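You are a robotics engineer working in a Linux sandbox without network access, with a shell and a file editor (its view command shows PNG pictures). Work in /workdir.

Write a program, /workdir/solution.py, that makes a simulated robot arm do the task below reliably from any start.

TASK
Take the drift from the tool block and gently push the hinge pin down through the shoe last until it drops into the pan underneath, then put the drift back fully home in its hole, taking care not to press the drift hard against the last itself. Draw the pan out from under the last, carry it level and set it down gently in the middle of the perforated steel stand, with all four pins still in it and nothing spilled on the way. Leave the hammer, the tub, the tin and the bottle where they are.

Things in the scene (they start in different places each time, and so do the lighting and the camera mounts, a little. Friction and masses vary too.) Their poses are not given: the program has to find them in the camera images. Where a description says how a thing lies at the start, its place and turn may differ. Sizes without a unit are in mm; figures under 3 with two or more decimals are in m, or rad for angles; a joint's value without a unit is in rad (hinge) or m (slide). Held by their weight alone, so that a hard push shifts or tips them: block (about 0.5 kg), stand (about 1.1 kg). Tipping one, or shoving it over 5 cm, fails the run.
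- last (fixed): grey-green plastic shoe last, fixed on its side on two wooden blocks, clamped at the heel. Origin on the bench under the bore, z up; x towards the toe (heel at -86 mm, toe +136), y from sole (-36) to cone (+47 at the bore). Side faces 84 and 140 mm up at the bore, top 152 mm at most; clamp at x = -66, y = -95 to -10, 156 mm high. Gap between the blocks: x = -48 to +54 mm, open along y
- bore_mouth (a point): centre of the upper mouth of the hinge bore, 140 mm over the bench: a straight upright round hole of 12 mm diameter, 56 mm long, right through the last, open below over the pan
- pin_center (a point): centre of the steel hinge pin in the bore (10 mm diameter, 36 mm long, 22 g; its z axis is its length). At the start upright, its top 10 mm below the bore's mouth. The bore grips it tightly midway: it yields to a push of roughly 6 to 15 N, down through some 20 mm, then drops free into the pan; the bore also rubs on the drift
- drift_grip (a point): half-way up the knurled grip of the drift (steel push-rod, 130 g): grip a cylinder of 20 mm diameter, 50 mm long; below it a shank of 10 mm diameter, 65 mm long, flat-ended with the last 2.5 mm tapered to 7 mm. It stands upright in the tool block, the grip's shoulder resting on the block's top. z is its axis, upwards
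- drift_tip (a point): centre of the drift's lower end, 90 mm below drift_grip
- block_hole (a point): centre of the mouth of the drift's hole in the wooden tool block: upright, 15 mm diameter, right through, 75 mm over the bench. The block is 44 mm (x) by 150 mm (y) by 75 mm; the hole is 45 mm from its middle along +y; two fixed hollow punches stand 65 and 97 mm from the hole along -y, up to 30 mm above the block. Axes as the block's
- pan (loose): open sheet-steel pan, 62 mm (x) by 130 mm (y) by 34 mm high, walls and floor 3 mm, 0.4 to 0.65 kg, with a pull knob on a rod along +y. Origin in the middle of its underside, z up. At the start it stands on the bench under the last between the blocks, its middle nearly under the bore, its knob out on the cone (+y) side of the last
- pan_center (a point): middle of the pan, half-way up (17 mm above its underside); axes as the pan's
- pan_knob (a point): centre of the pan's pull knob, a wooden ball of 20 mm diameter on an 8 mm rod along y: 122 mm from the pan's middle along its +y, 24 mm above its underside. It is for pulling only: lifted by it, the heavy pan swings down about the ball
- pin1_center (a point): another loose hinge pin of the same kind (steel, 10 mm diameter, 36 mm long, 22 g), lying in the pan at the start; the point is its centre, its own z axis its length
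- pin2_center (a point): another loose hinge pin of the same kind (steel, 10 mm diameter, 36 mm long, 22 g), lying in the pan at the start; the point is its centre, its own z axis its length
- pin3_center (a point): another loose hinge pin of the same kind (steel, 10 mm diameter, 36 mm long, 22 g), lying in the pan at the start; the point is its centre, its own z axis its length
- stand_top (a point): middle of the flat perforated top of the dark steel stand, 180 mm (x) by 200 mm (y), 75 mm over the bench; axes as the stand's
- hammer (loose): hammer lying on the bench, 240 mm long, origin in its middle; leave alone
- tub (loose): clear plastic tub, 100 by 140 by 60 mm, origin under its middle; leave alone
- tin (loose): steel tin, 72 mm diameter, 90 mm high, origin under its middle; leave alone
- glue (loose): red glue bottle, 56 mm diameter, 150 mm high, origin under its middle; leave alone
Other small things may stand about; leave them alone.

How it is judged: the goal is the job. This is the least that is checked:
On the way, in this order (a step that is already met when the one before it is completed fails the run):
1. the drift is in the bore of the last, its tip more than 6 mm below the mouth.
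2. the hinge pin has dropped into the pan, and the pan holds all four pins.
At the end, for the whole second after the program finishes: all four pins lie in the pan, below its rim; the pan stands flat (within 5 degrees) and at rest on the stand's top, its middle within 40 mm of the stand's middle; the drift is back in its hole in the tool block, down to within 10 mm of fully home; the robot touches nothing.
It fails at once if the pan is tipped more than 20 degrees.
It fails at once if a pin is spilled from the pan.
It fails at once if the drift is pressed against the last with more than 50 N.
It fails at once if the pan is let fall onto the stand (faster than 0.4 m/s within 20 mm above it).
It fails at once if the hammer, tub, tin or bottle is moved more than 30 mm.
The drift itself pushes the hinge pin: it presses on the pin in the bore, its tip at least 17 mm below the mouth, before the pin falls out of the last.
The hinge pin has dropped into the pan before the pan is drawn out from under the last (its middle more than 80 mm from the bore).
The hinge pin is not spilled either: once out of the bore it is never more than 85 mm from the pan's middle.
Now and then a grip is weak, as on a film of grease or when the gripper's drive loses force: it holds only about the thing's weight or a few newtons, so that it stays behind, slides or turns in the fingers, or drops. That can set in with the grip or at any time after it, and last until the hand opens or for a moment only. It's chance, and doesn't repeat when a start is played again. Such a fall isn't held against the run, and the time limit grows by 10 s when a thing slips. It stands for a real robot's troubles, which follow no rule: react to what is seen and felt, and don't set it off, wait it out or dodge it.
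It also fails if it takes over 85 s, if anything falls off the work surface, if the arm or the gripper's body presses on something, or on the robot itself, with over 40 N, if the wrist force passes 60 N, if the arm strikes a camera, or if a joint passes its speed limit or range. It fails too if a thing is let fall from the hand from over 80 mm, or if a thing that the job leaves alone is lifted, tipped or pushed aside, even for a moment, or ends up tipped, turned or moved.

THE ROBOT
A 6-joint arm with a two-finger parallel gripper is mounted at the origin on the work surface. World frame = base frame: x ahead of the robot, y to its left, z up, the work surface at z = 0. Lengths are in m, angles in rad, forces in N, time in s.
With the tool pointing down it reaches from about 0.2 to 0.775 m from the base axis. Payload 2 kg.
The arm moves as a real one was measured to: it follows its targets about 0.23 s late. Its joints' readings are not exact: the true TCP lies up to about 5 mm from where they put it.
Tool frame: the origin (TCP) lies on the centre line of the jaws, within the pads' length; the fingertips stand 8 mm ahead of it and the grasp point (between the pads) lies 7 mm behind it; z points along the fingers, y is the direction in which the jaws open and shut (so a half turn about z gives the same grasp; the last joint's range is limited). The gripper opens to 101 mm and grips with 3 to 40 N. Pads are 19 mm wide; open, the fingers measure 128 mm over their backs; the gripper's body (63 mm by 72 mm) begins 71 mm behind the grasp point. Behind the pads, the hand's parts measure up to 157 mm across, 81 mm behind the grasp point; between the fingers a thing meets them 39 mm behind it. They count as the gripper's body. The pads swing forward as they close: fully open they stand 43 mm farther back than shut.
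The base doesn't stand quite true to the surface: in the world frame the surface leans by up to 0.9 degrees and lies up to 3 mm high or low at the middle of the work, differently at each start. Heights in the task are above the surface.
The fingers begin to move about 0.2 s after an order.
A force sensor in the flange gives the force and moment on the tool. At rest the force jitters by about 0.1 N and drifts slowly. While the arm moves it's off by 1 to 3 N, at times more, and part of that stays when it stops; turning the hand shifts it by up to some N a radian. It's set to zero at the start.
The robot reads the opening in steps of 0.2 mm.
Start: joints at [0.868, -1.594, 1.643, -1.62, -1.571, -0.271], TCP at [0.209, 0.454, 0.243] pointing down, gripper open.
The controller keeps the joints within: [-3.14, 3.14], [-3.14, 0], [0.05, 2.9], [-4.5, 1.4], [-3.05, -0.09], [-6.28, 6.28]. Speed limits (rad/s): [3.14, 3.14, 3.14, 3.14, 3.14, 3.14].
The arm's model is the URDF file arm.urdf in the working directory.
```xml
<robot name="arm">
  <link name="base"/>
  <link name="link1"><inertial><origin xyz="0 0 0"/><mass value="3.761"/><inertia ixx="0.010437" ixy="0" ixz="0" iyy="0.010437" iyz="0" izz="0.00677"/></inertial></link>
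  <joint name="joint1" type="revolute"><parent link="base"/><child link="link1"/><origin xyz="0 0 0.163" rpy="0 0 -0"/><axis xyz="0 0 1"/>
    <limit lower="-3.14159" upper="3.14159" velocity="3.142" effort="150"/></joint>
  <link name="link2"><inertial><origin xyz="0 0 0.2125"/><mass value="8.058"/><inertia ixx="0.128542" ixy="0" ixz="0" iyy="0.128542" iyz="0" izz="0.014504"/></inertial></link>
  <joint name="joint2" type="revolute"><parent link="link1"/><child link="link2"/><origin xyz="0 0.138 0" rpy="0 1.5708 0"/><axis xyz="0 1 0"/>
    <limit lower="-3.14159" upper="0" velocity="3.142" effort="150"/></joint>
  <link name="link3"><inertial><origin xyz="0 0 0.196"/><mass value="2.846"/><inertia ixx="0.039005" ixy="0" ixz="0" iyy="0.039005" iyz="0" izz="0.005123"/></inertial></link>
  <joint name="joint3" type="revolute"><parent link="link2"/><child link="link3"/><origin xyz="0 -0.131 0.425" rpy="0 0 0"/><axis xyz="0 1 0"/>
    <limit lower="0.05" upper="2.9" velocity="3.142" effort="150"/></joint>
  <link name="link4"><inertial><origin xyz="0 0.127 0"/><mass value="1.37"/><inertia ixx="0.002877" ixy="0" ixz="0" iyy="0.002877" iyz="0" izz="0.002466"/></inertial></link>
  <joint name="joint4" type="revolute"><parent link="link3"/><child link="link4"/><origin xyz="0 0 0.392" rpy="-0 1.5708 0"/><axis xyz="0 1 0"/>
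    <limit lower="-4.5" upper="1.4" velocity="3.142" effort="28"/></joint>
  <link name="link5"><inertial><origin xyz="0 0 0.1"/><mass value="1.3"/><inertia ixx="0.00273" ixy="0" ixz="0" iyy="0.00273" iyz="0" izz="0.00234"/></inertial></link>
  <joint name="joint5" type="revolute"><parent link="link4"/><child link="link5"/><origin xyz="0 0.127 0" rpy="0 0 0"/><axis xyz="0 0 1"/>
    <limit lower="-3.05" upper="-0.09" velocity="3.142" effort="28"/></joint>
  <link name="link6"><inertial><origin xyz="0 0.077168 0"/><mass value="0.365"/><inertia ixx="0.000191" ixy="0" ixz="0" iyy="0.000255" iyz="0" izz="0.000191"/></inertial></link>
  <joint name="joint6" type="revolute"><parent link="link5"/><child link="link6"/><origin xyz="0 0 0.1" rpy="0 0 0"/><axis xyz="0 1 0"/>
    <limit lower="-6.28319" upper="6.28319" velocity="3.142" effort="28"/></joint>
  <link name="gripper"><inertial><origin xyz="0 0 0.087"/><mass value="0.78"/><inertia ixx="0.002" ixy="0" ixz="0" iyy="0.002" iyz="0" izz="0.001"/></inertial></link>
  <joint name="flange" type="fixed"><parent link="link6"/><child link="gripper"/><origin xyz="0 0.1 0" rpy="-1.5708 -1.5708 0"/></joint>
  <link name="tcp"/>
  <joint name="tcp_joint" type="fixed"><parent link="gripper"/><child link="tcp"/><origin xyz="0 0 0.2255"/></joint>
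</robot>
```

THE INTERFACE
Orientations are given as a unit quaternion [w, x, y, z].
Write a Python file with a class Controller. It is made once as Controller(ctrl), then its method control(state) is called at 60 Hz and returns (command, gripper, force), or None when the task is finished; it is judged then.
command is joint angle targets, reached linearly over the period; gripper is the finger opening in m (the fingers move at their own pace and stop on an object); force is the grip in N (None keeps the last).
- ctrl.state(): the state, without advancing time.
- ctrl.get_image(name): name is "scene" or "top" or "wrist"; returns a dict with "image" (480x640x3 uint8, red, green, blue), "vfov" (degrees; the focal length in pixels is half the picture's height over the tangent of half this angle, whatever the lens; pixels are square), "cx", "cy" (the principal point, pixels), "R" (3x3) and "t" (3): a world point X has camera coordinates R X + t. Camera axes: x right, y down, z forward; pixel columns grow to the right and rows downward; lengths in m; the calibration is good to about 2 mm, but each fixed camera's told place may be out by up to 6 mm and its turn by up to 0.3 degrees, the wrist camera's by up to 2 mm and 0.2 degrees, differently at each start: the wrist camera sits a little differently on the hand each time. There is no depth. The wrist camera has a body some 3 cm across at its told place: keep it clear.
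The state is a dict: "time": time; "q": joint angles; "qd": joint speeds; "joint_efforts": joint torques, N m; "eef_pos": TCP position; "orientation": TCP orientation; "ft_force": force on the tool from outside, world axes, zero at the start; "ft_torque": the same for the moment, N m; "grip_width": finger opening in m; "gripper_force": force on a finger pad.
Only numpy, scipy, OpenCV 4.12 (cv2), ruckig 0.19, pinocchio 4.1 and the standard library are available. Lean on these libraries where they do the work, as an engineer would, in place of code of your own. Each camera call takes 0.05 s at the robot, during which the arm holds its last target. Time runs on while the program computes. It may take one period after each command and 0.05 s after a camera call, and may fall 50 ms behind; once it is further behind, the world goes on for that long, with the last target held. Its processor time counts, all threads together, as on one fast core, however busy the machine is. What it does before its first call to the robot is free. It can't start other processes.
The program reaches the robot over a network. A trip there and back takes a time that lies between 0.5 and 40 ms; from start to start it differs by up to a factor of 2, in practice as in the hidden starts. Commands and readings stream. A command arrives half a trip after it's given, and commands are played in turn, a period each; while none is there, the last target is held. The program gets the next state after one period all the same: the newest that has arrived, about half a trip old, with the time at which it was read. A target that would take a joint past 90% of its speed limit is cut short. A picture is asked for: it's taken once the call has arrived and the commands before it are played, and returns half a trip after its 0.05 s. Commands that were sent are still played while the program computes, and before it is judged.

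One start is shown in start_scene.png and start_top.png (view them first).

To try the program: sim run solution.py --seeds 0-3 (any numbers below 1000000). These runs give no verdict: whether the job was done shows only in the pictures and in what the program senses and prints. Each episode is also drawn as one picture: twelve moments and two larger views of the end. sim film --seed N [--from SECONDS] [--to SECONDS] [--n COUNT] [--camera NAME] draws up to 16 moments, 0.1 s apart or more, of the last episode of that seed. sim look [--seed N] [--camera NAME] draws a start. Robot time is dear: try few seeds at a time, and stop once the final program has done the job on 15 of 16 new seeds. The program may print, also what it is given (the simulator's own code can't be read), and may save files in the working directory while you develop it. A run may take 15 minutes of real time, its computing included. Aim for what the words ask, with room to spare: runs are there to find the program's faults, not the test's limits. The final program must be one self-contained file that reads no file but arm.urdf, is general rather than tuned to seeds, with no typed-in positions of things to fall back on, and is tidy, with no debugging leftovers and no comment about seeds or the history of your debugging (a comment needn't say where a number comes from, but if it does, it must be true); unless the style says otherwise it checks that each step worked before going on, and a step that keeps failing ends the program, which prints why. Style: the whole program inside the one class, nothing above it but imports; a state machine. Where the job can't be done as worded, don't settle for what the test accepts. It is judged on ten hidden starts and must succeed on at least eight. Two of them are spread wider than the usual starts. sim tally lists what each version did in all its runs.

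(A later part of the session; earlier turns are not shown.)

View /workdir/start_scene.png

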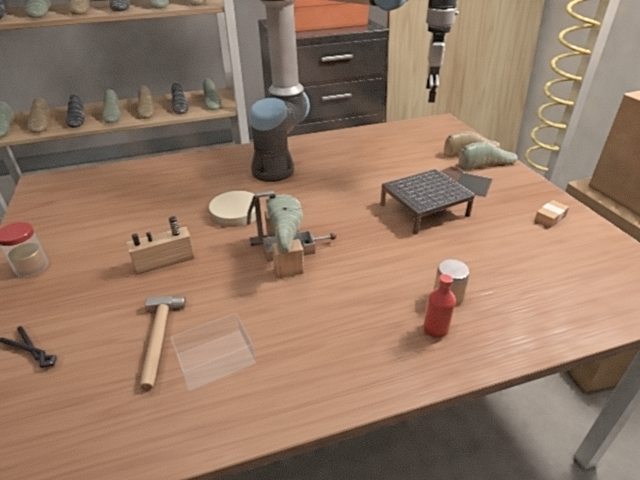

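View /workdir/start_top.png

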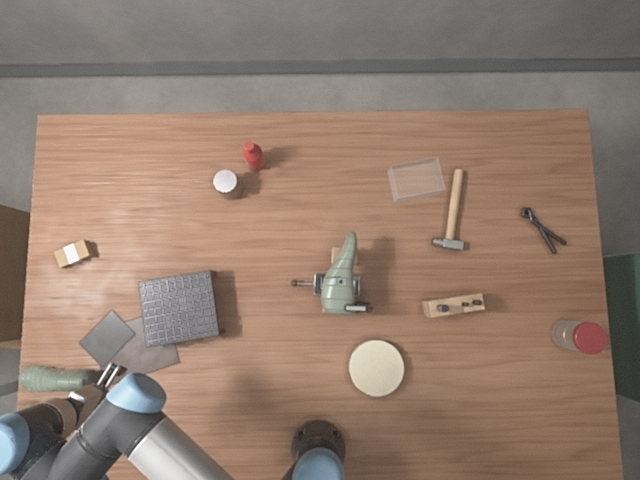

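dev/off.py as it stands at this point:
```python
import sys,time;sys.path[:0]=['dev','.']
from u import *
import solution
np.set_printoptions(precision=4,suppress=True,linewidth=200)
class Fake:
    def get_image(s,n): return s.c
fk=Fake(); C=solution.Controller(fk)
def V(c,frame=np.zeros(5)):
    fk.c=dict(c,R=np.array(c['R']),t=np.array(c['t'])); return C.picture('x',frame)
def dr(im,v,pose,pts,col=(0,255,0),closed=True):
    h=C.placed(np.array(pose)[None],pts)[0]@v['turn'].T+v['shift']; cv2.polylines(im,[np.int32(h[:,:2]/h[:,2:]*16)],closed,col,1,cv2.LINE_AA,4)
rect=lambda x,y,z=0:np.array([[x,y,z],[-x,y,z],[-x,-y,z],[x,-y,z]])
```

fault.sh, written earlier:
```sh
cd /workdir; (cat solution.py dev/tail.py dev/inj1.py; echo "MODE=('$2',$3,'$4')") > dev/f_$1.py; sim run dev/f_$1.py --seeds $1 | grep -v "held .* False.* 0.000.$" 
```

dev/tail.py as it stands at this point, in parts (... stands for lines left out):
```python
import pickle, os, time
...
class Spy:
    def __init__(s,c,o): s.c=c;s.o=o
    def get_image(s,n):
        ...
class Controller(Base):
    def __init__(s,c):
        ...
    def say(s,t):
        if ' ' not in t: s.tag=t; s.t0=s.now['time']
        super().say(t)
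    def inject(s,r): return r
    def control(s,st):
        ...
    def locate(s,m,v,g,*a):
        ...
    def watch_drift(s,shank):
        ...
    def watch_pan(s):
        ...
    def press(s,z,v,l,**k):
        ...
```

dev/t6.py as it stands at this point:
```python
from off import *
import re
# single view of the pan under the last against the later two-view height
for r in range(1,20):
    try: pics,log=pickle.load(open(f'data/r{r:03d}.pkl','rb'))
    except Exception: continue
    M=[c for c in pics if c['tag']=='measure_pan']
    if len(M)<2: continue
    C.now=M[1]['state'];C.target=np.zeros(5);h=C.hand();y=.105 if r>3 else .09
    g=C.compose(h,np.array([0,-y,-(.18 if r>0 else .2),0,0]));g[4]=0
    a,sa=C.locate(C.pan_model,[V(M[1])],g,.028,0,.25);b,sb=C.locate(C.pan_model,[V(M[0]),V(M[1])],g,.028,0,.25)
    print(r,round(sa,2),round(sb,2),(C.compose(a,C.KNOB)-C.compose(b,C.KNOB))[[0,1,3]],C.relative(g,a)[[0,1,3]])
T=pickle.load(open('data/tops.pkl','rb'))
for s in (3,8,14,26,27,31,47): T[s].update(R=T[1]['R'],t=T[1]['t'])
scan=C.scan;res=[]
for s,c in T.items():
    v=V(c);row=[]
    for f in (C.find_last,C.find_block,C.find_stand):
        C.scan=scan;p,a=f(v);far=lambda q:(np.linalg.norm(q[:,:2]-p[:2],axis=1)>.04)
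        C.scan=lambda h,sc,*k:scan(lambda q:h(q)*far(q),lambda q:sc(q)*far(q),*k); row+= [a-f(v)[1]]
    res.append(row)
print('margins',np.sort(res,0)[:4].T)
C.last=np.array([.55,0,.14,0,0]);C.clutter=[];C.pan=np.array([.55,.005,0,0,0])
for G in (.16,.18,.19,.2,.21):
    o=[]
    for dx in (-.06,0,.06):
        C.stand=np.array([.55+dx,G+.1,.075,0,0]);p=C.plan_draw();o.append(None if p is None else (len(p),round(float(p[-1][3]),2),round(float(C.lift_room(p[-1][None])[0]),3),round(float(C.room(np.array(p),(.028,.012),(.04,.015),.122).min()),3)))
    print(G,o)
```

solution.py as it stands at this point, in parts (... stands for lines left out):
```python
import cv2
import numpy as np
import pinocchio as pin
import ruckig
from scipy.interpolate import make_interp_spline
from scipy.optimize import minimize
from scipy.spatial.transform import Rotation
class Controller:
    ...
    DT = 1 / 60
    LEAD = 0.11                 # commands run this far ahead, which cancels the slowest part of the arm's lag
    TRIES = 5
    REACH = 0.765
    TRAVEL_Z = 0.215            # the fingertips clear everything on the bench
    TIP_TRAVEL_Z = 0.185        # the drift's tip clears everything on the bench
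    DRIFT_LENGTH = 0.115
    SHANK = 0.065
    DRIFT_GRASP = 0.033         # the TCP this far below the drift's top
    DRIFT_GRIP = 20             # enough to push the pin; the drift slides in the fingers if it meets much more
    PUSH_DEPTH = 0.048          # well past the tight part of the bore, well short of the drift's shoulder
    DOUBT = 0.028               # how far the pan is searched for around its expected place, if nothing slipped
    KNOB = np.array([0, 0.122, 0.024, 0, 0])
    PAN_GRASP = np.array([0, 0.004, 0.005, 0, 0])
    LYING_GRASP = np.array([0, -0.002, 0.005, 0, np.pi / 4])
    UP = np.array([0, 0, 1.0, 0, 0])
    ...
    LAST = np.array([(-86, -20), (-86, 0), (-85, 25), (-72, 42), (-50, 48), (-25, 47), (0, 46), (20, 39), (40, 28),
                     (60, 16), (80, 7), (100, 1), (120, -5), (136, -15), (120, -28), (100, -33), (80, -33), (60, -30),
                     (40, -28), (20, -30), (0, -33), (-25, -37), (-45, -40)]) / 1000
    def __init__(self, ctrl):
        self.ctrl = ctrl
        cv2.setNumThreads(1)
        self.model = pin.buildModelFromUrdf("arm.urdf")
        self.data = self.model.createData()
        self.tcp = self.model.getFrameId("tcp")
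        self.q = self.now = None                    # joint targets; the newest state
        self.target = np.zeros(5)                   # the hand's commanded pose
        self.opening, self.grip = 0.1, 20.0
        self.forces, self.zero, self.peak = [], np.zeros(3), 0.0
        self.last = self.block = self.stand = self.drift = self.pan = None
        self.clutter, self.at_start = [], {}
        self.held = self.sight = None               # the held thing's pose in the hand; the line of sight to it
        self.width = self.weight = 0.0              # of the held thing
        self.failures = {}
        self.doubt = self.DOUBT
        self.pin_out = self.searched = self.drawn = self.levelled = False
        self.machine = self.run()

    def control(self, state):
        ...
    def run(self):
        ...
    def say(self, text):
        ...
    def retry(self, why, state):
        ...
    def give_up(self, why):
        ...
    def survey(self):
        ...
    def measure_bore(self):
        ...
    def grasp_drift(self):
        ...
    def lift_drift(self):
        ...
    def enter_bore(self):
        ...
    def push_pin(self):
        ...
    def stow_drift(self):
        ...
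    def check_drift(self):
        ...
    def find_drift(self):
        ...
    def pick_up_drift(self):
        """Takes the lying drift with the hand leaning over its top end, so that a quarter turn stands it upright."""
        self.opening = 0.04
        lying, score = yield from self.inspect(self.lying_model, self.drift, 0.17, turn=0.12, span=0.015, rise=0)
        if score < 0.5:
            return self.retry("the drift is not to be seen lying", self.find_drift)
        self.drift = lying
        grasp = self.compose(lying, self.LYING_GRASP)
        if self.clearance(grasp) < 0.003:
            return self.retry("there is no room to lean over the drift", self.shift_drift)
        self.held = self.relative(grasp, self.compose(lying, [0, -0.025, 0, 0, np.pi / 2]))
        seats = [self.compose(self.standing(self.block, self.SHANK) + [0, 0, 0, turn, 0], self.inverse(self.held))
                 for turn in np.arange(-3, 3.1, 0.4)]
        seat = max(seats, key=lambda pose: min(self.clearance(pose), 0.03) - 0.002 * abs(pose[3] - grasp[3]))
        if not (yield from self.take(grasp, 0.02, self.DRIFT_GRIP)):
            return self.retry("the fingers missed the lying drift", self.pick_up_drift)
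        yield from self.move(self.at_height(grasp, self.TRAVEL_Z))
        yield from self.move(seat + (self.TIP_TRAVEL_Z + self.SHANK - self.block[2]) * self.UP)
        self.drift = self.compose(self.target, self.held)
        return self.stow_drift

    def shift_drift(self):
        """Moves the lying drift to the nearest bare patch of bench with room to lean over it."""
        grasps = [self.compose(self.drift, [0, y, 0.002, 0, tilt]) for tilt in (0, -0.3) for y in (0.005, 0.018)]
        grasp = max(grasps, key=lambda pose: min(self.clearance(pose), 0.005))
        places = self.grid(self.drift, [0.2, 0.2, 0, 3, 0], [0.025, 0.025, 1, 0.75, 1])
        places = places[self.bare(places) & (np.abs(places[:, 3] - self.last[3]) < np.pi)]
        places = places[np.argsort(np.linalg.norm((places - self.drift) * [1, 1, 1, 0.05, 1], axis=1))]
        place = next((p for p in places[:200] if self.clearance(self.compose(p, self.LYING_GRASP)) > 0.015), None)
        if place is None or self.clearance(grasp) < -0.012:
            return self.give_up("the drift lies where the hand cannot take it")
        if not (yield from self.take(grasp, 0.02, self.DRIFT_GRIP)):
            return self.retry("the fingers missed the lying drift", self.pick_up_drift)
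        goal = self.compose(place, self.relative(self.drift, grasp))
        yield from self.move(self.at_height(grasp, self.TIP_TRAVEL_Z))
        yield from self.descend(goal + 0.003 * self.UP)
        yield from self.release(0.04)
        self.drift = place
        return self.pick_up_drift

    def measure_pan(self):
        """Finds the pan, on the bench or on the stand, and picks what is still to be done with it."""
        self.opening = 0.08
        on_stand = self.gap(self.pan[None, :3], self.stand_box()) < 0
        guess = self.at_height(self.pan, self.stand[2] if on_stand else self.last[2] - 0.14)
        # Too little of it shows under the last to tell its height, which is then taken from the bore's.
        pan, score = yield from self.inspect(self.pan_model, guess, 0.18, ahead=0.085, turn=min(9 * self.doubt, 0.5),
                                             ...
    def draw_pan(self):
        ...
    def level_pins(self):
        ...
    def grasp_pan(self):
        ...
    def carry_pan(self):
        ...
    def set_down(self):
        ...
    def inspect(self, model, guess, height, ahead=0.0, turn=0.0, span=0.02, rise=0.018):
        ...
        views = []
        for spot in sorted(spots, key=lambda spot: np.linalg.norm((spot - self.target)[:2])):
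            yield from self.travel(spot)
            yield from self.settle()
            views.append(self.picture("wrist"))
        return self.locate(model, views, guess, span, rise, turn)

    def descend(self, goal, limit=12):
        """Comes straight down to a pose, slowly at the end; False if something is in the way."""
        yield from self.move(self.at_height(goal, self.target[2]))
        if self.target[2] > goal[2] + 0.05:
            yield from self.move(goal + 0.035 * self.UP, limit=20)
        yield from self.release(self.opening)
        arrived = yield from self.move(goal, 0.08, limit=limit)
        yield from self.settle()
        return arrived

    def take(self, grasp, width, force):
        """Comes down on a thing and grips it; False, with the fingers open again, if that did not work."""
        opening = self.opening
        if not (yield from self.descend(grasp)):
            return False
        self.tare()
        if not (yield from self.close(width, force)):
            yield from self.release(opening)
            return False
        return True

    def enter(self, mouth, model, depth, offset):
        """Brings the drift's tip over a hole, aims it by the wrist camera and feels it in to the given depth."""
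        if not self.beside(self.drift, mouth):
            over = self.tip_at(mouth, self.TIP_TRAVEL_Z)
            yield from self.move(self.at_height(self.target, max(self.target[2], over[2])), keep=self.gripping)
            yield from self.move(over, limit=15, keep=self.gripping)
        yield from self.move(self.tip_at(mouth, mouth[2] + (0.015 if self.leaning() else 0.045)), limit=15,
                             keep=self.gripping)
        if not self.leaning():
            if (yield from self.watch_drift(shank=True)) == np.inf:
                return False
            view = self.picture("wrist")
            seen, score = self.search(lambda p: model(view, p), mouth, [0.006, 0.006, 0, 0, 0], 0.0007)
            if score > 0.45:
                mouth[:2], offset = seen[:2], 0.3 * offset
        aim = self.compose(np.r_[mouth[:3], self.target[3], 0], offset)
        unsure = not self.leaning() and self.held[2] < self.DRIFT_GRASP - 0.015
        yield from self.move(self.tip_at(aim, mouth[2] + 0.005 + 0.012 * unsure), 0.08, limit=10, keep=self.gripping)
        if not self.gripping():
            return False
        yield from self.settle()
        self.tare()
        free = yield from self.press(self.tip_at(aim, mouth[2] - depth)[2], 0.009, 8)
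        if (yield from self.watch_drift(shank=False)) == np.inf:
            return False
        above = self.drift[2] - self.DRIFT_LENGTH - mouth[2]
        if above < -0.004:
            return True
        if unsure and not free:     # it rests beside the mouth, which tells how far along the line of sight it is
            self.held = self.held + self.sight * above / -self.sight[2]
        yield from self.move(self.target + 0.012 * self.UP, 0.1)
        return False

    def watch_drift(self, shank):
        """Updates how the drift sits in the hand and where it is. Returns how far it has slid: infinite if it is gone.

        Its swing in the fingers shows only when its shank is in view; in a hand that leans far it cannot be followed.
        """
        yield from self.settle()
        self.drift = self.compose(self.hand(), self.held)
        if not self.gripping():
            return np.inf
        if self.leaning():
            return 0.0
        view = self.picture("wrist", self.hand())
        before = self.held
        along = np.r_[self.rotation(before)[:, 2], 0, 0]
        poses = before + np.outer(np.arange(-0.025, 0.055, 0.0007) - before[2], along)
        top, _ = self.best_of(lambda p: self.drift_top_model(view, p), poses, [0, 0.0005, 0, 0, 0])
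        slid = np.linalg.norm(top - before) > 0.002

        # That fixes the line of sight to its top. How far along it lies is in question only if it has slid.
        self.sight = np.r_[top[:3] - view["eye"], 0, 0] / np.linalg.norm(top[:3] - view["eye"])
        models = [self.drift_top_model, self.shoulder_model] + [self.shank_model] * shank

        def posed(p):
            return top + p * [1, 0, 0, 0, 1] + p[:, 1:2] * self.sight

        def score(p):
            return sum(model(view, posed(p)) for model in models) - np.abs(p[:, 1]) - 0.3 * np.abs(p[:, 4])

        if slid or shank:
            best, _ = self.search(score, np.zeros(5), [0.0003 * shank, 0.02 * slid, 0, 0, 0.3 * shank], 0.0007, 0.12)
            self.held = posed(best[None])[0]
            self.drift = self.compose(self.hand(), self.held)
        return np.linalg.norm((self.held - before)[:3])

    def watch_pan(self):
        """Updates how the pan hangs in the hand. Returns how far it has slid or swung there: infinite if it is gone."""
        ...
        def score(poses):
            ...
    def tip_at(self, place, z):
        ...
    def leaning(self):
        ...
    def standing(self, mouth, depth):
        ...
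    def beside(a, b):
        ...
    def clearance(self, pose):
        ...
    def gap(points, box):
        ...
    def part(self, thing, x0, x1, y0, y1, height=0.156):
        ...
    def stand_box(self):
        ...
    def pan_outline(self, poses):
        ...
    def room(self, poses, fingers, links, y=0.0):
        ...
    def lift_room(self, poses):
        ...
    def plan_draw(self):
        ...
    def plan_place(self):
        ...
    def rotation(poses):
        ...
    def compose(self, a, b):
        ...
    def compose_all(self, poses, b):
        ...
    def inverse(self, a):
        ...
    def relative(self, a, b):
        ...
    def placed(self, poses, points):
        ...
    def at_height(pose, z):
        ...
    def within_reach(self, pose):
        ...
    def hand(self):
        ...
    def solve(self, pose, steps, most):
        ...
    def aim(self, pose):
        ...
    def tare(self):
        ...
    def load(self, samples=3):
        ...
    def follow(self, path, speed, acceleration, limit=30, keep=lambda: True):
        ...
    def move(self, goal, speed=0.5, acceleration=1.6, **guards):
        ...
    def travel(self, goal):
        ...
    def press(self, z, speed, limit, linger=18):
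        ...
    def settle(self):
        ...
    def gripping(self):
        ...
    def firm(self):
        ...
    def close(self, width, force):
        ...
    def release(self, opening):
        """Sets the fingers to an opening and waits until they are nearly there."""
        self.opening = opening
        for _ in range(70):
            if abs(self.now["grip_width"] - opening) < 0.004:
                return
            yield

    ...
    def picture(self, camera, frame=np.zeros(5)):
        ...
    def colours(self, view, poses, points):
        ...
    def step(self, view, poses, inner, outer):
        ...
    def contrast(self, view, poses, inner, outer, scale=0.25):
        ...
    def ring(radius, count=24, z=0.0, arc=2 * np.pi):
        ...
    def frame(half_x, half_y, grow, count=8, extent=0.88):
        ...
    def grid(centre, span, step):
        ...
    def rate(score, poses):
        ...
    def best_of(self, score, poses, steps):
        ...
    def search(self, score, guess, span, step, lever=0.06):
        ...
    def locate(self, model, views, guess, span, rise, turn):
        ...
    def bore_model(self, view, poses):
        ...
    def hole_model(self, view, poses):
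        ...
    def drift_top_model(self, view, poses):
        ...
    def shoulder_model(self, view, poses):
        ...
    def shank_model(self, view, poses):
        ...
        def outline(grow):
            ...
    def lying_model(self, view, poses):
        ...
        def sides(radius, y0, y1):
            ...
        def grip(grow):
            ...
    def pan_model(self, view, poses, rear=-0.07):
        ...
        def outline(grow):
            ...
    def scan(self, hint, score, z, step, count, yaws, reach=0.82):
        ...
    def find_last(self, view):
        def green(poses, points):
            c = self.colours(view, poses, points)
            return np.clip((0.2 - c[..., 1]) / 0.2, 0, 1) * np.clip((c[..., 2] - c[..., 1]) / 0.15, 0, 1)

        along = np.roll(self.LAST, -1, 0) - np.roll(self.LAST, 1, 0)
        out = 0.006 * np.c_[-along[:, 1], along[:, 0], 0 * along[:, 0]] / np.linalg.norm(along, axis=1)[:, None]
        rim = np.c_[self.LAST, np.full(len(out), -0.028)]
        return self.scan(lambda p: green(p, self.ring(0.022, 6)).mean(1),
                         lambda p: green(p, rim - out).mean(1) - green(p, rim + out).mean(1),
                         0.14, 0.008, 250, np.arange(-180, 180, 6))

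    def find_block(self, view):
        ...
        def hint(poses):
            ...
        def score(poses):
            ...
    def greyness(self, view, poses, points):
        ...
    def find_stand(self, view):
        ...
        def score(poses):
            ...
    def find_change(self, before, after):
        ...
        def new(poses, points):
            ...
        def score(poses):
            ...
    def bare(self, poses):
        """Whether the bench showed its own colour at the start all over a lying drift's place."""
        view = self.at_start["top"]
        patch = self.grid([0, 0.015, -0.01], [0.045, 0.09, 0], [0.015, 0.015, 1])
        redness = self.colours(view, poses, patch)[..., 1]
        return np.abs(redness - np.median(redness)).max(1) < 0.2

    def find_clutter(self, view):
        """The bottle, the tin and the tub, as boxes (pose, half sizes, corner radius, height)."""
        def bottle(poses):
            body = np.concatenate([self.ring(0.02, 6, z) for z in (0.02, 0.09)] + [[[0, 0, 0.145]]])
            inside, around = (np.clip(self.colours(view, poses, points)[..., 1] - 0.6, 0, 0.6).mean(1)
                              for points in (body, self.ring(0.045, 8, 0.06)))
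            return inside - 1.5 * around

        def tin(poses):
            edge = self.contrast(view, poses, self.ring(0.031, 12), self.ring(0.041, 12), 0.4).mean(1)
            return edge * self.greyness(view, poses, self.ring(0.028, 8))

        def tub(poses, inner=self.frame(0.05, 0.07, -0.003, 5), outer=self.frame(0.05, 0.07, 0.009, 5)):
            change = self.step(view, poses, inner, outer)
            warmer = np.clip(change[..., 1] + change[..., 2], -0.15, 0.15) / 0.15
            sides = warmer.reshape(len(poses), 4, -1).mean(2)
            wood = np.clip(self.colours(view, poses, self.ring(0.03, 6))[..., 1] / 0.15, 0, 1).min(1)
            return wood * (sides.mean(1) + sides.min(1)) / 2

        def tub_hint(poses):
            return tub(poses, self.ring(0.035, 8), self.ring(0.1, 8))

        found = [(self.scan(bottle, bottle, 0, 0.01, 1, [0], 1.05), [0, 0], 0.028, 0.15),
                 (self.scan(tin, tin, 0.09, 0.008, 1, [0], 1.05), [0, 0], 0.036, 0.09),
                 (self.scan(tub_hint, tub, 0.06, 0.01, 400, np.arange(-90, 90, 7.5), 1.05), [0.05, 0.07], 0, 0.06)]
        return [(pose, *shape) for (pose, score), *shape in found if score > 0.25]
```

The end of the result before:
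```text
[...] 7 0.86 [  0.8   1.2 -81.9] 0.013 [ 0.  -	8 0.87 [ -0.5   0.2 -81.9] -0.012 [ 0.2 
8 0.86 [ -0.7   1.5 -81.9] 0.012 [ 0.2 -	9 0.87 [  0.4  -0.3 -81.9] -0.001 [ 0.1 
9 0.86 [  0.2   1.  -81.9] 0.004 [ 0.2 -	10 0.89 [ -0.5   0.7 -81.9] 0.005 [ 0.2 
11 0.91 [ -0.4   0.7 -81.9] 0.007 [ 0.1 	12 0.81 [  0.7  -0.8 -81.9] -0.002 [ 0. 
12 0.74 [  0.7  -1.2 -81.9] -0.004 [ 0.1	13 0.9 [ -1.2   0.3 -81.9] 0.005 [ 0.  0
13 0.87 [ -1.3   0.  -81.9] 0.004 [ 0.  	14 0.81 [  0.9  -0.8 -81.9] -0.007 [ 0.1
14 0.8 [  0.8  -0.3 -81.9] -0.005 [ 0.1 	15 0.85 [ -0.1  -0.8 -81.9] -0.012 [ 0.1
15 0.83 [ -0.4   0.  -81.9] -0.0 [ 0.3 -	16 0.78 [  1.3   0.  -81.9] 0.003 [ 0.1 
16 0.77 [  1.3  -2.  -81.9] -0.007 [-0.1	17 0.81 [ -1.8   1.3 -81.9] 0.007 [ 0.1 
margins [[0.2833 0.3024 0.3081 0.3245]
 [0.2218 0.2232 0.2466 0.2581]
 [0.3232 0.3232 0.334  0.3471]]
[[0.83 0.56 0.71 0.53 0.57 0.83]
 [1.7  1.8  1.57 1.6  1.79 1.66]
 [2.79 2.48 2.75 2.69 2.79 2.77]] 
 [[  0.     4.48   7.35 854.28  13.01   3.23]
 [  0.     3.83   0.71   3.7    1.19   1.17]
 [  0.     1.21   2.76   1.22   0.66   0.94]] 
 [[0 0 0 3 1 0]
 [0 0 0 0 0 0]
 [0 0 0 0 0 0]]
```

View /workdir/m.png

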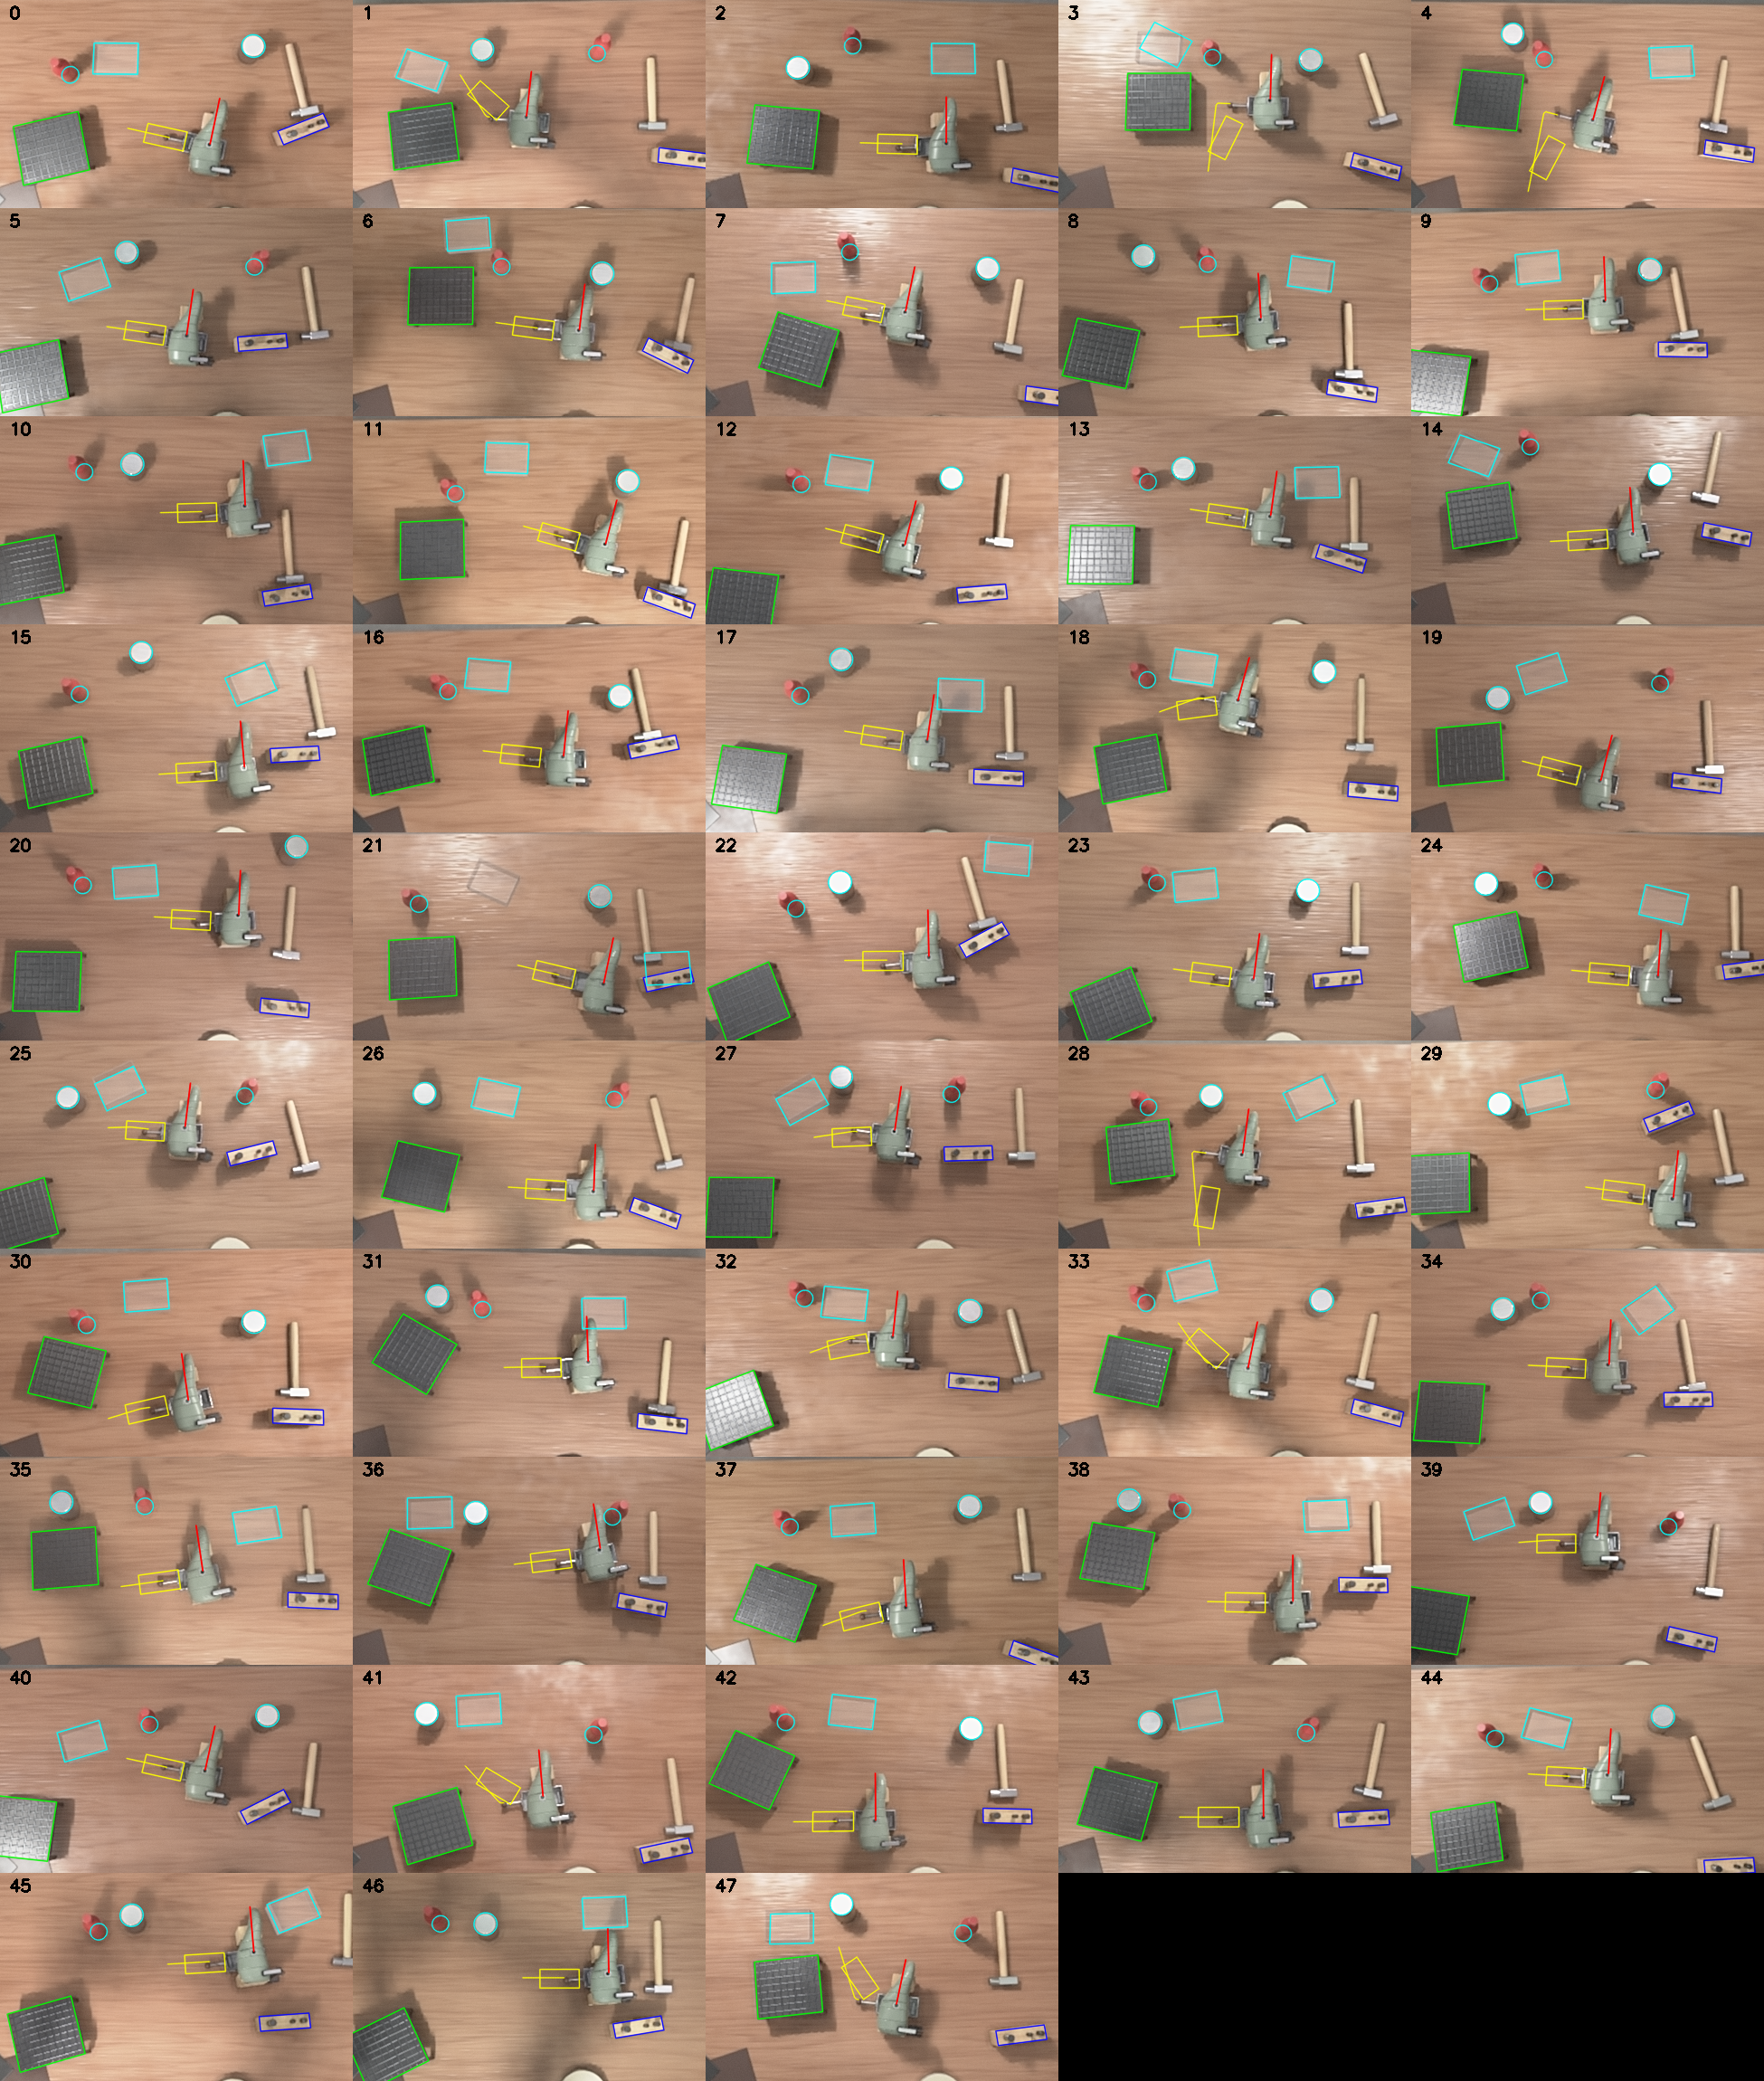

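```bash
cd /workdir; python3 - <<'E'
s=open('solution.py').read()
a="self.scan(lambda p: green(p, self.ring(0.022, 6)).mean(1),"
assert a in s
s=s.replace(a,"self.scan(lambda p: (self.colours(view, p, self.ring(0.022, 6)) @ [0, -2, 1]).mean(1),").replace("0.14, 0.008, 250,","0.14, 0.008, 350,")
open('solution.py','w').write(s)
E
export OMP_NUM_THREADS=1 OPENBLAS_NUM_THREADS=1; python3 dev/t8.py | tail -9 > o2.txt & bash dev/fault.sh 106 stow_drift 0.9 drop; wait; cat o2.txt
```

```text
seed 106: stopped at 41.27 s: the force at the wrist passed 60 N (41.27 s, 0.38 s of it while the program computed)
  peaks (forces smoothed over 0.04 s; joint_speed as a share of its limit): {'wrist_N': 62.39, 'joint_speed': 0.53}
  printed:
    data/r021.pkl
      0.0 s  survey
    MODE ('stow_drift', 0.9, 'drop')
      0.0 s  measure_bore
         locate bore_model [ 0.6391 -0.2301  0.1388 -0.0798  0.    ] d [-0.0013  0.0095 -0.0012  0.    ] 0.65
      3.5 s  grasp_drift
         locate drift_top_model [ 0.4166 -0.3514  0.1176 -0.0798  0.    ] d [ 0.0042 -0.0038 -0.0063  0.    ] 0.64
      8.3 s  lift_drift
         held 9.2 False [-0.0003  0.0016  0.019   0.      0.    ] 0.0142
     10.6 s  the drift did not come up firmly
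     10.6 s  grasp_drift
         locate drift_top_model [ 0.4164 -0.3514  0.1175 -0.0798  0.    ] d [-0.0001 -0.0016 -0.0034  0.    ] 0.65
     15.1 s  lift_drift
         held 16.0 False [-0.0021  0.0121  0.0463  0.      0.    ] 0.0188
         press stop 16.8 0.0845 0.0887 [-2.1305  1.4675  8.3888]
     17.2 s  the drift did not come up firmly
     17.2 s  grasp_drift
         locate drift_top_model [ 0.4168 -0.3517  0.1178 -0.0798  0.    ] d [ 0.0015 -0.0127 -0.0303  0.    ] 0.59
     21.9 s  lift_drift
         held 22.8 False [ 0.0002 -0.0011  0.033   0.      0.    ] 0.0
         held 23.5 False [ 0.0002 -0.0011  0.033   0.      0.    ] 0.0
     23.5 s  enter_bore
         held 25.4 True [ 0.0004 -0.0013  0.0324  0.      0.0164] 0.0007
         held 28.1 False [ 0.0004 -0.0013  0.0324  0.      0.0164] 0.0
     28.1 s  push_pin
         held 31.4 False [ 0.0004 -0.0013  0.0324  0.      0.0164] 0.0
     31.4 s  the drift is 47 mm deep, pushed with up to 9 N
     31.4 s  lift_drift
         held 32.2 False [ 0.0004 -0.0013  0.0324  0.      0.0164] 0.0
         held 33.0 False [ 0.0004 -0.0013  0.0324  0.      0.0164] 0.0
     33.0 s  stow_drift
         INJECT 33.925
         held 35.3 True [ 0.0004 -0.0013  0.0324  0.      0.0164] inf
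     35.3 s  the drift has dropped
     35.3 s  find_drift
     36.9 s  pick_up_drift
         locate lying_model [ 0.5287 -0.3675  0.0058  2.908   0.    ] d [0.0006 0.0031 0.     0.0003] 0.83
     39.5 s  there is no room to lean over the drift
     39.5 s  shift_drift
seed 106 drawn, picture: /workdir/pics/film_36_106.png
1 run
[[0.83 0.56 0.71 0.47 0.59 0.83]
 [1.7  1.8  1.57 1.6  1.79 1.66]
 [2.79 2.48 2.75 2.69 2.79 2.77]] 
 [[  0.     4.48   7.35 803.    11.02   3.23]
 [  0.     3.83   0.71   3.7    1.19   1.17]
 [  0.     1.21   2.76   1.22   0.66   0.94]] 
 [[0 0 0 3 0 0]
 [0 0 0 0 0 0]
 [0 0 0 0 0 0]]
```

```bash
cd /workdir; sim film --seed 106 --from 39.5 --to 41.3 --n 6 --camera wrist; sim film --seed 106 --from 8.0 --to 17 --n 16 --camera wrist; ls -t pics | head -3; ls -la data/r021.pkl
```

```text
picture: /workdir/pics/part_10_106.png
picture: /workdir/pics/part_11_106.png
part_11_106.png
part_10_106.png
film_36_106.png
-rw-r--r-- 1 agent agent 0 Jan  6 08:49 data/r021.pkl
```

View /workdir/pics/part_10_106.png

View /workdir/pics/part_11_106.png

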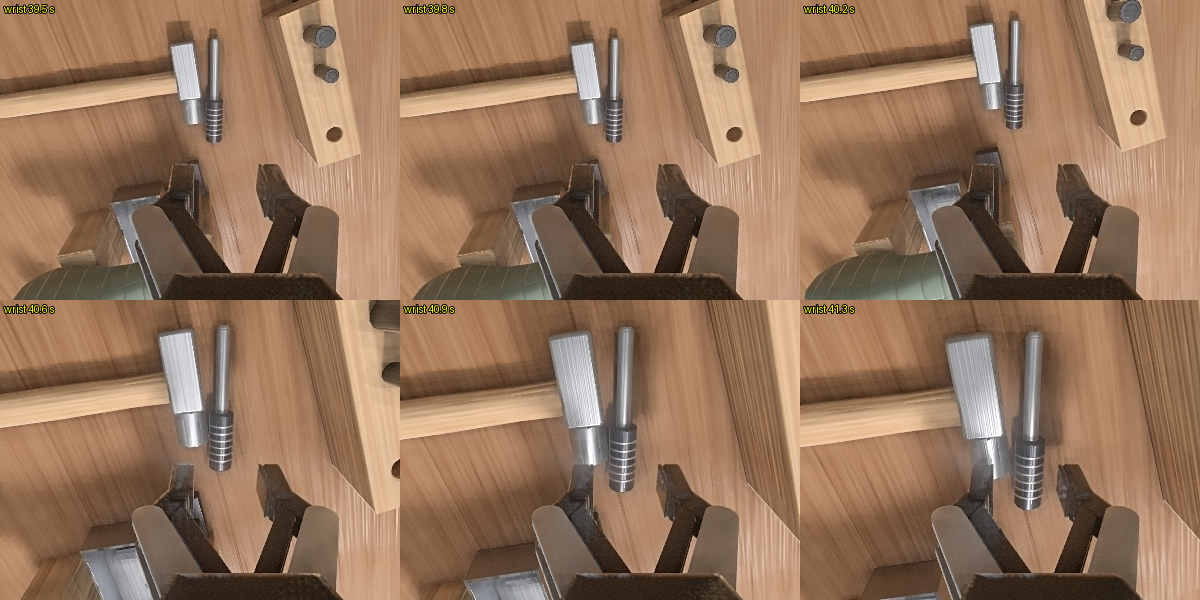

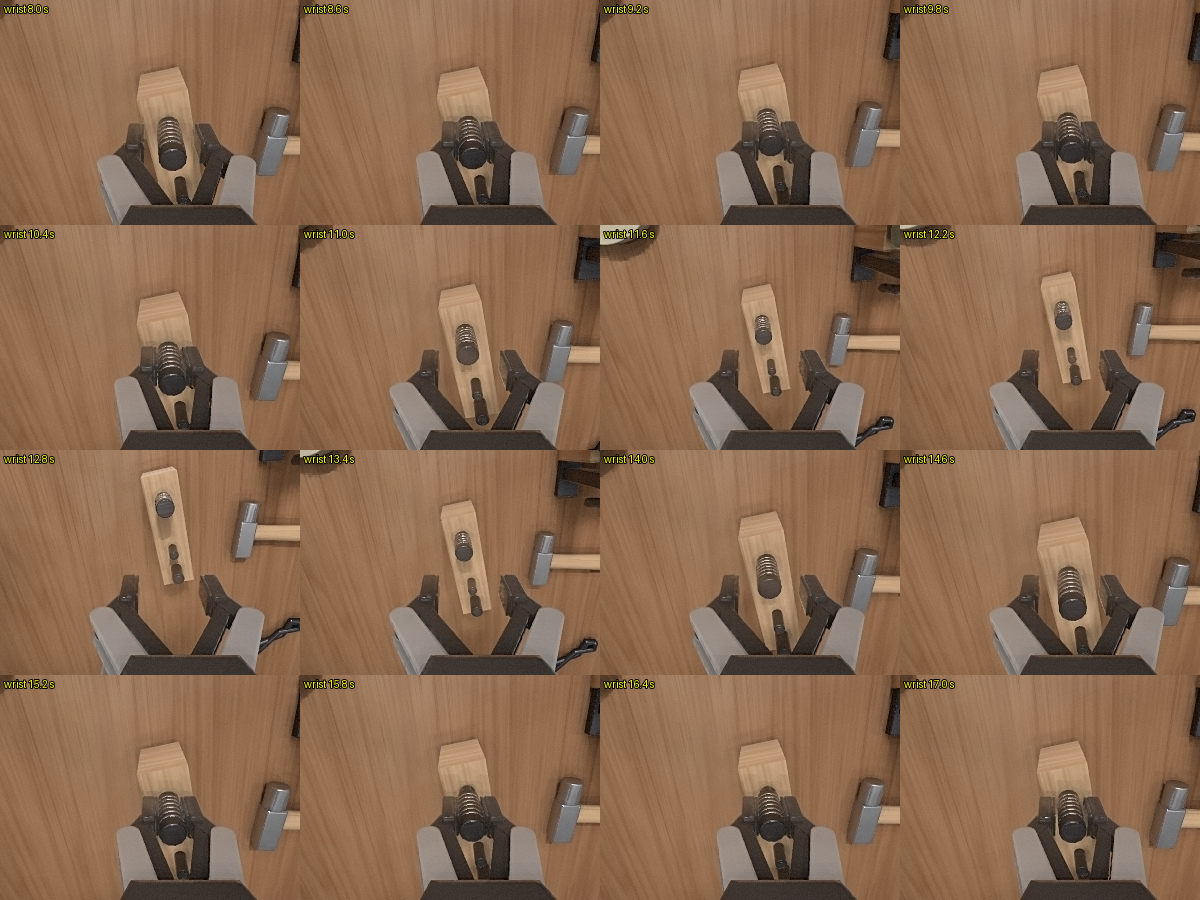

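```bash
cd /workdir; python3 - <<'E'
s=open('solution.py').read()
def rep(a,b):
    global s
    assert s.count(a)==1,(s.count(a),a)
    s=s.replace(a,b)
def between(a,b,new):
    global s
    i=s.index(a);j=s.index(b,i); s=s[:i]+new+s[j:]
rep('''            best, _ = self.search(score, np.zeros(5), [0.0003 * shank, 0.02 * slid, 0, 0, 0.3 * shank], 0.0007, 0.12)
''','''            span = [0.0003, 0.02 * slid, 0, 0, 0.3] if shank else [0, 0, 0, 0, 0]
            best, _ = self.search(score, np.zeros(5), span, 0.0007, 0.12)
''')
between('''        # That fixes the line of sight''','''        return np.linalg.norm((self.held - before)''','''        self.sight = np.r_[top[:3] - view["eye"], 0, 0] / np.linalg.norm(top[:3] - view["eye"])

        def posed(p):
            """Poses from a shift along the jaws, one along the line of sight to its top, and a swing."""
            return top + p * [1, 0, 0, 0, 1] + p[:, 1:2] * self.sight

        def score(p):
            fit = sum(model(view, posed(p)) for model in (self.drift_top_model, self.shoulder_model, self.shank_model))
            return fit - 2 * np.abs(p[:, 1]) - 0.3 * np.abs(p[:, 4])

        if shank:
            best, _ = self.search(score, np.zeros(5), [0.0003, 0.02 * slid, 0, 0, 0.3], 0.0007, 0.12)
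            self.held = posed(best[None])[0]
        elif slid:
            self.held = top
        self.drift = self.compose(self.hand(), self.held)
''')
rep("> 0.002\n\n        self.sight","> 0.002\n        self.sight")
rep('''        if self.clearance(grasp) < 0.003:
''','''        if self.clearance(grasp) < 0.003 or not self.bare(self.picture("wrist"), grasp[None] * [1, 1, 1, 1, 0],
                                                          self.beside_fingers(0.04, -0.035, 0.012))[0]:
''')
between('''    def shift_drift''','''        goal = self.compose(place''','''    def shift_drift(self):
        """Moves the lying drift to the nearest bare patch of bench with room to lean over it. It is taken wherever
        along it the fingers have bare bench to come down on, as near its centre of mass as may be."""
        yield
        view = self.picture("wrist")
        holds = [(0.02, y) for y in (0.014, 0.003, -0.008, -0.018, -0.026)] + [(0.01, y) for y in (0.038, 0.05, 0.062)]
        grasps = [(width, self.compose(self.drift, [0, y, 0.002, 0, tilt])) for width, y in holds for tilt in (0, -0.3)]
        width, grasp = next(((width, grasp) for width, grasp in grasps if self.clearance(grasp) > -0.01
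                             and self.bare(view, grasp[None] * [1, 1, 1, 1, 0],
                                           self.beside_fingers(width + 0.007, -0.01, 0.01))[0]), (0, None))
        places = self.grid(self.drift, [0.2, 0.2, 0, 3, 0], [0.025, 0.025, 1, 0.75, 1])
        patch = self.grid([0, 0.015, -0.01], [0.045, 0.09, 0], [0.015, 0.015, 1])
        places = places[self.bare(self.at_start["top"], places, patch) & (np.abs(places[:, 3] - self.last[3]) < np.pi)]
        places = places[np.argsort(np.linalg.norm((places - self.drift) * [1, 1, 1, 0.05, 1], axis=1))]
        place = next((p for p in places[:200] if self.clearance(self.compose(p, self.LYING_GRASP)) > 0.015), None)
        if grasp is None or place is None:
            return self.give_up("the drift lies where the hand cannot take it")
        self.opening = width + 0.007
        if not (yield from self.take(grasp, width, self.DRIFT_GRIP, 0.025)):
            return self.retry("the fingers missed the lying drift", self.pick_up_drift)
''')
rep("        if not (yield from self.take(grasp, 0.02, self.DRIFT_GRIP)):\n            return self.retry(\"the fingers missed the lying","        if not (yield from self.take(grasp, 0.02, self.DRIFT_GRIP, 0.04)):\n            return self.retry(\"the fingers missed the lying")
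rep("def descend(self, goal, limit=12):","def descend(self, goal, limit=12, speed=0.08):")
rep("self.move(goal, 0.08, limit=limit)","self.move(goal, speed, limit=limit)")
rep("def take(self, grasp, width, force):","def take(self, grasp, width, force, speed=0.08):")
rep("        if not (yield from self.descend(grasp)):\n            return False","        if not (yield from self.descend(grasp, speed=speed)):\n            return False")
rep("        yield from self.descend(goal + 0.003 * self.UP)\n","        yield from self.descend(goal + 0.003 * self.UP, speed=0.04)\n")
between('    def bare(','    def find_clutter','''    def bare(self, view, poses, points):
        """Whether a picture shows the bench's own colour at all the points, for each pose."""
        bench = np.median(view["image"][::8, ::8, 1][view["image"][::8, ::8, 1] > 0.25])
        return np.abs(self.colours(view, poses, points)[..., 1] - bench).max(1) < 0.2

    @staticmethod
    def beside_fingers(opening, y0, y1):
        """Points under the two fingertips at an opening, from y0 to y1."""
        return [[side * (opening / 2 + x), y, -0.005]
                for side in (-1, 1) for x in (0.002, 0.007, 0.013) for y in np.linspace(y0, y1, 5)]

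''')
s=s.replace("beside_fingers","under_fingers")
rep('''        if self.clearance(grasp) < 0.003 or not self.bare(self.picture("wrist"), grasp[None] * [1, 1, 1, 1, 0],
                                                          self.under_fingers(0.04, -0.035, 0.012))[0]:
''','''        free = self.bare(self.picture("wrist"), lying[None], self.under_fingers(0.04, -0.035, 0.012))[0]
        if not free or self.clearance(grasp) < 0.003:
''')
between("        holds = [(0.02","        places = self.grid(self.drift",'''        holds = [(0.02, y) for y in (0.014, 0.003, -0.008, -0.018, -0.026)] + [(0.01, y) for y in (0.038, 0.05, 0.062)]
        grasps = [(width, self.compose(self.drift, [0, y, 0.002, 0, tilt])) for width, y in holds for tilt in (0, -0.3)
                  if self.bare(view, self.drift[None], self.under_fingers(width + 0.007, y - 0.01, y + 0.01))[0]]
        width, grasp = next((hold for hold in grasps if self.clearance(hold[1]) > -0.01), (0, None))
''')
rep("abs(self.now[\"grip_width\"] - opening) < 0.004","abs(self.now[\"grip_width\"] - opening) < 0.003")
open('solution.py','w').write(s)
t=open('dev/tail.py').read()
t=t.replace("        super().say(t)\n","        super().say(t)\n        if t in('shift_drift','grasp_drift','stow_drift'): pickle.dump((s.pics,s.log),open(s.name,'wb'))\n")
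open('dev/tail.py','w').write(t)
E
cat > dev/t10.py <<'E'
from off import *
# landing-spot test on recorded pictures of the lying drift
for r,ps in ((10,[[.3831,-.3805,.0107,-.6443,0]]),(11,[[.4099,-.3831,.0094,-.5466,0],[.4102,-.3321,.0126,-1.3011,0]]),(14,[[.4982,-.3817,.0119,1.393,0]]),(19,[[.4682,-.2216,.021,-2.307,0],[.4687,-.2459,.0226,-1.5555,0]])):
    pics,_=pickle.load(open(f'data/r{r:03d}.pkl','rb'));G=[c for c in pics if c['tag']=='pick_up_drift']
    for i,p in enumerate(ps):
        p=np.array(p)
        for c in G[2*i:2*i+2]:
            v=V(c);b=np.median(v['image'][::8,::8,1][v['image'][::8,::8,1]>.25])
            f=lambda pts:round(float(np.abs(C.colours(v,p[None],pts)[...,1]-b).max()),2)
            print(r,round(float(b),2),f(C.under_fingers(.04,-.035,.012)),[f(C.under_fingers(w+.007,y-.01,y+.01)) for w,y in ((.02,.014),(.02,-.008),(.02,-.026),(.01,.038),(.01,.062))])
E
python3 dev/t10.py; bash dev/fault.sh 106 stow_drift 0.9 drop
```

```text
10 0.52 0.13 [0.07, 0.08, 0.12, 0.1, 0.08]
10 0.52 0.15 [0.09, 0.1, 0.16, 0.07, 0.04]
11 0.52 0.08 [0.05, 0.08, 0.15, 0.12, 0.08]
11 0.52 0.36 [0.07, 0.12, 0.32, 0.18, 0.08]
11 0.51 0.1 [0.06, 0.12, 0.08, 0.08, 0.13]
11 0.51 0.35 [0.1, 0.13, 0.35, 0.09, 0.12]
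14 0.56 0.1 [0.06, 0.1, 0.1, 0.07, 0.08]
14 0.54 0.23 [0.08, 0.13, 0.12, 0.11, 0.14]
19 0.54 0.4 [0.07, 0.09, 0.08, 0.04, 0.05]
19 0.56 0.22 [0.08, 0.08, 0.14, 0.07, 0.04]
19 0.54 0.07 [0.08, 0.08, 0.08, 0.09, 0.09]
19 0.53 0.04 [0.11, 0.12, 0.16, 0.1, 0.16]
seed 106: ran (75.73 s, 0.92 s of it while the program computed)
  peaks (forces smoothed over 0.04 s; joint_speed as a share of its limit): {'wrist_N': 21.84, 'joint_speed': 0.73}
  printed:
    data/r022.pkl
      0.0 s  survey
    MODE ('stow_drift', 0.9, 'drop')
      0.0 s  measure_bore
         locate bore_model [ 0.6391 -0.2301  0.1387 -0.0798  0.    ] d [-0.0013  0.0095 -0.0013  0.    ] 0.65
      3.7 s  grasp_drift
         locate drift_top_model [ 0.4166 -0.3514  0.1175 -0.0798  0.    ] d [ 0.0041 -0.0037 -0.0061  0.    ] 0.64
      8.5 s  lift_drift
         held 9.4 False [ 0.0001 -0.001   0.033   0.      0.    ] 0.0
         held 10.2 False [ 0.0001 -0.001   0.033   0.      0.    ] 0.0
     10.2 s  enter_bore
         held 12.1 True [ 0.0004 -0.0012  0.0324  0.      0.0188] 0.0007
         held 14.7 False [ 0.0004 -0.0012  0.0324  0.      0.0188] 0.0
     14.7 s  push_pin
         held 18.0 False [ 0.0004 -0.0012  0.0324  0.      0.0188] 0.0
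     18.0 s  the drift is 47 mm deep, pushed with up to 8 N
     18.0 s  lift_drift
         held 18.9 False [ 0.0004 -0.0012  0.0324  0.      0.0188] 0.0
         held 19.7 False [ 0.0004 -0.0012  0.0324  0.      0.0188] 0.0
     19.7 s  stow_drift
         INJECT 20.5833
         held 21.9 True [ 0.0004 -0.0012  0.0324  0.      0.0188] inf
     21.9 s  the drift has dropped
     21.9 s  find_drift
     23.6 s  pick_up_drift
         locate lying_model [ 0.5257 -0.2895  0.0056  2.3069  0.    ] d [ 0.0014  0.0026  0.     -0.0064] 0.83
     25.9 s  there is no room to lean over the drift
     25.9 s  shift_drift
     34.4 s  pick_up_drift
         locate lying_model [ 0.4751 -0.239   0.0056  3.0577  0.    ] d [-0.0006  0.0005  0.      0.0009] 0.83
     41.8 s  stow_drift
         held 44.7 False [-0.     -0.0198  0.0127  0.      0.7854] 0.0
         press stop 45.9 0.0915 0.1017 [-1.5657  0.3746  4.5779]
     46.4 s  check_drift
         locate drift_top_model [ 0.4165 -0.3519  0.1175 -0.0798  0.    ] d [-0.0001 -0.0005 -0.      0.    ] 0.64
     50.0 s  measure_pan
         locate pan_model [ 0.6462 -0.2373 -0.0013 -0.0497  0.    ] d [ 0.0071 -0.0072  0.      0.0301] 0.52
     52.2 s  draw_pan
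     57.6 s  measure_pan
         locate pan_model [ 0.6531 -0.0969 -0.0028 -0.05    0.    ] d [-0.0004 -0.0027 -0.0015 -0.0003] 0.82
     59.5 s  level_pins
     63.2 s  grasp_pan
         pan held [ 0.0004 -0.0047 -0.0054 -0.0032  0.0002] 0.0 [-0.1852  0.3258 -6.1703]
     66.0 s  carry_pan
         pan held [ 0.0004 -0.0047 -0.0054 -0.0032  0.0002] 0.0 [-0.3769  0.6132 -6.1769]
         pan held [ 0.0004 -0.0047 -0.0054 -0.0032  0.0002] 0.0 [-0.2167  0.3977 -5.6389]
     69.8 s  set_down
         press stop 71.7 0.059 0.0803 [-1.04   -1.2675  7.781 ]
     72.0 s  measure_pan
         locate pan_model [ 0.4591  0.418   0.0767 -0.0472  0.    ] d [-0.0006  0.0007  0.0031  0.0028] 0.64
     74.3 s  done: the pan stands 1 mm from the middle of the stand
seed 106 drawn, picture: /workdir/pics/film_37_106.png
1 run
```

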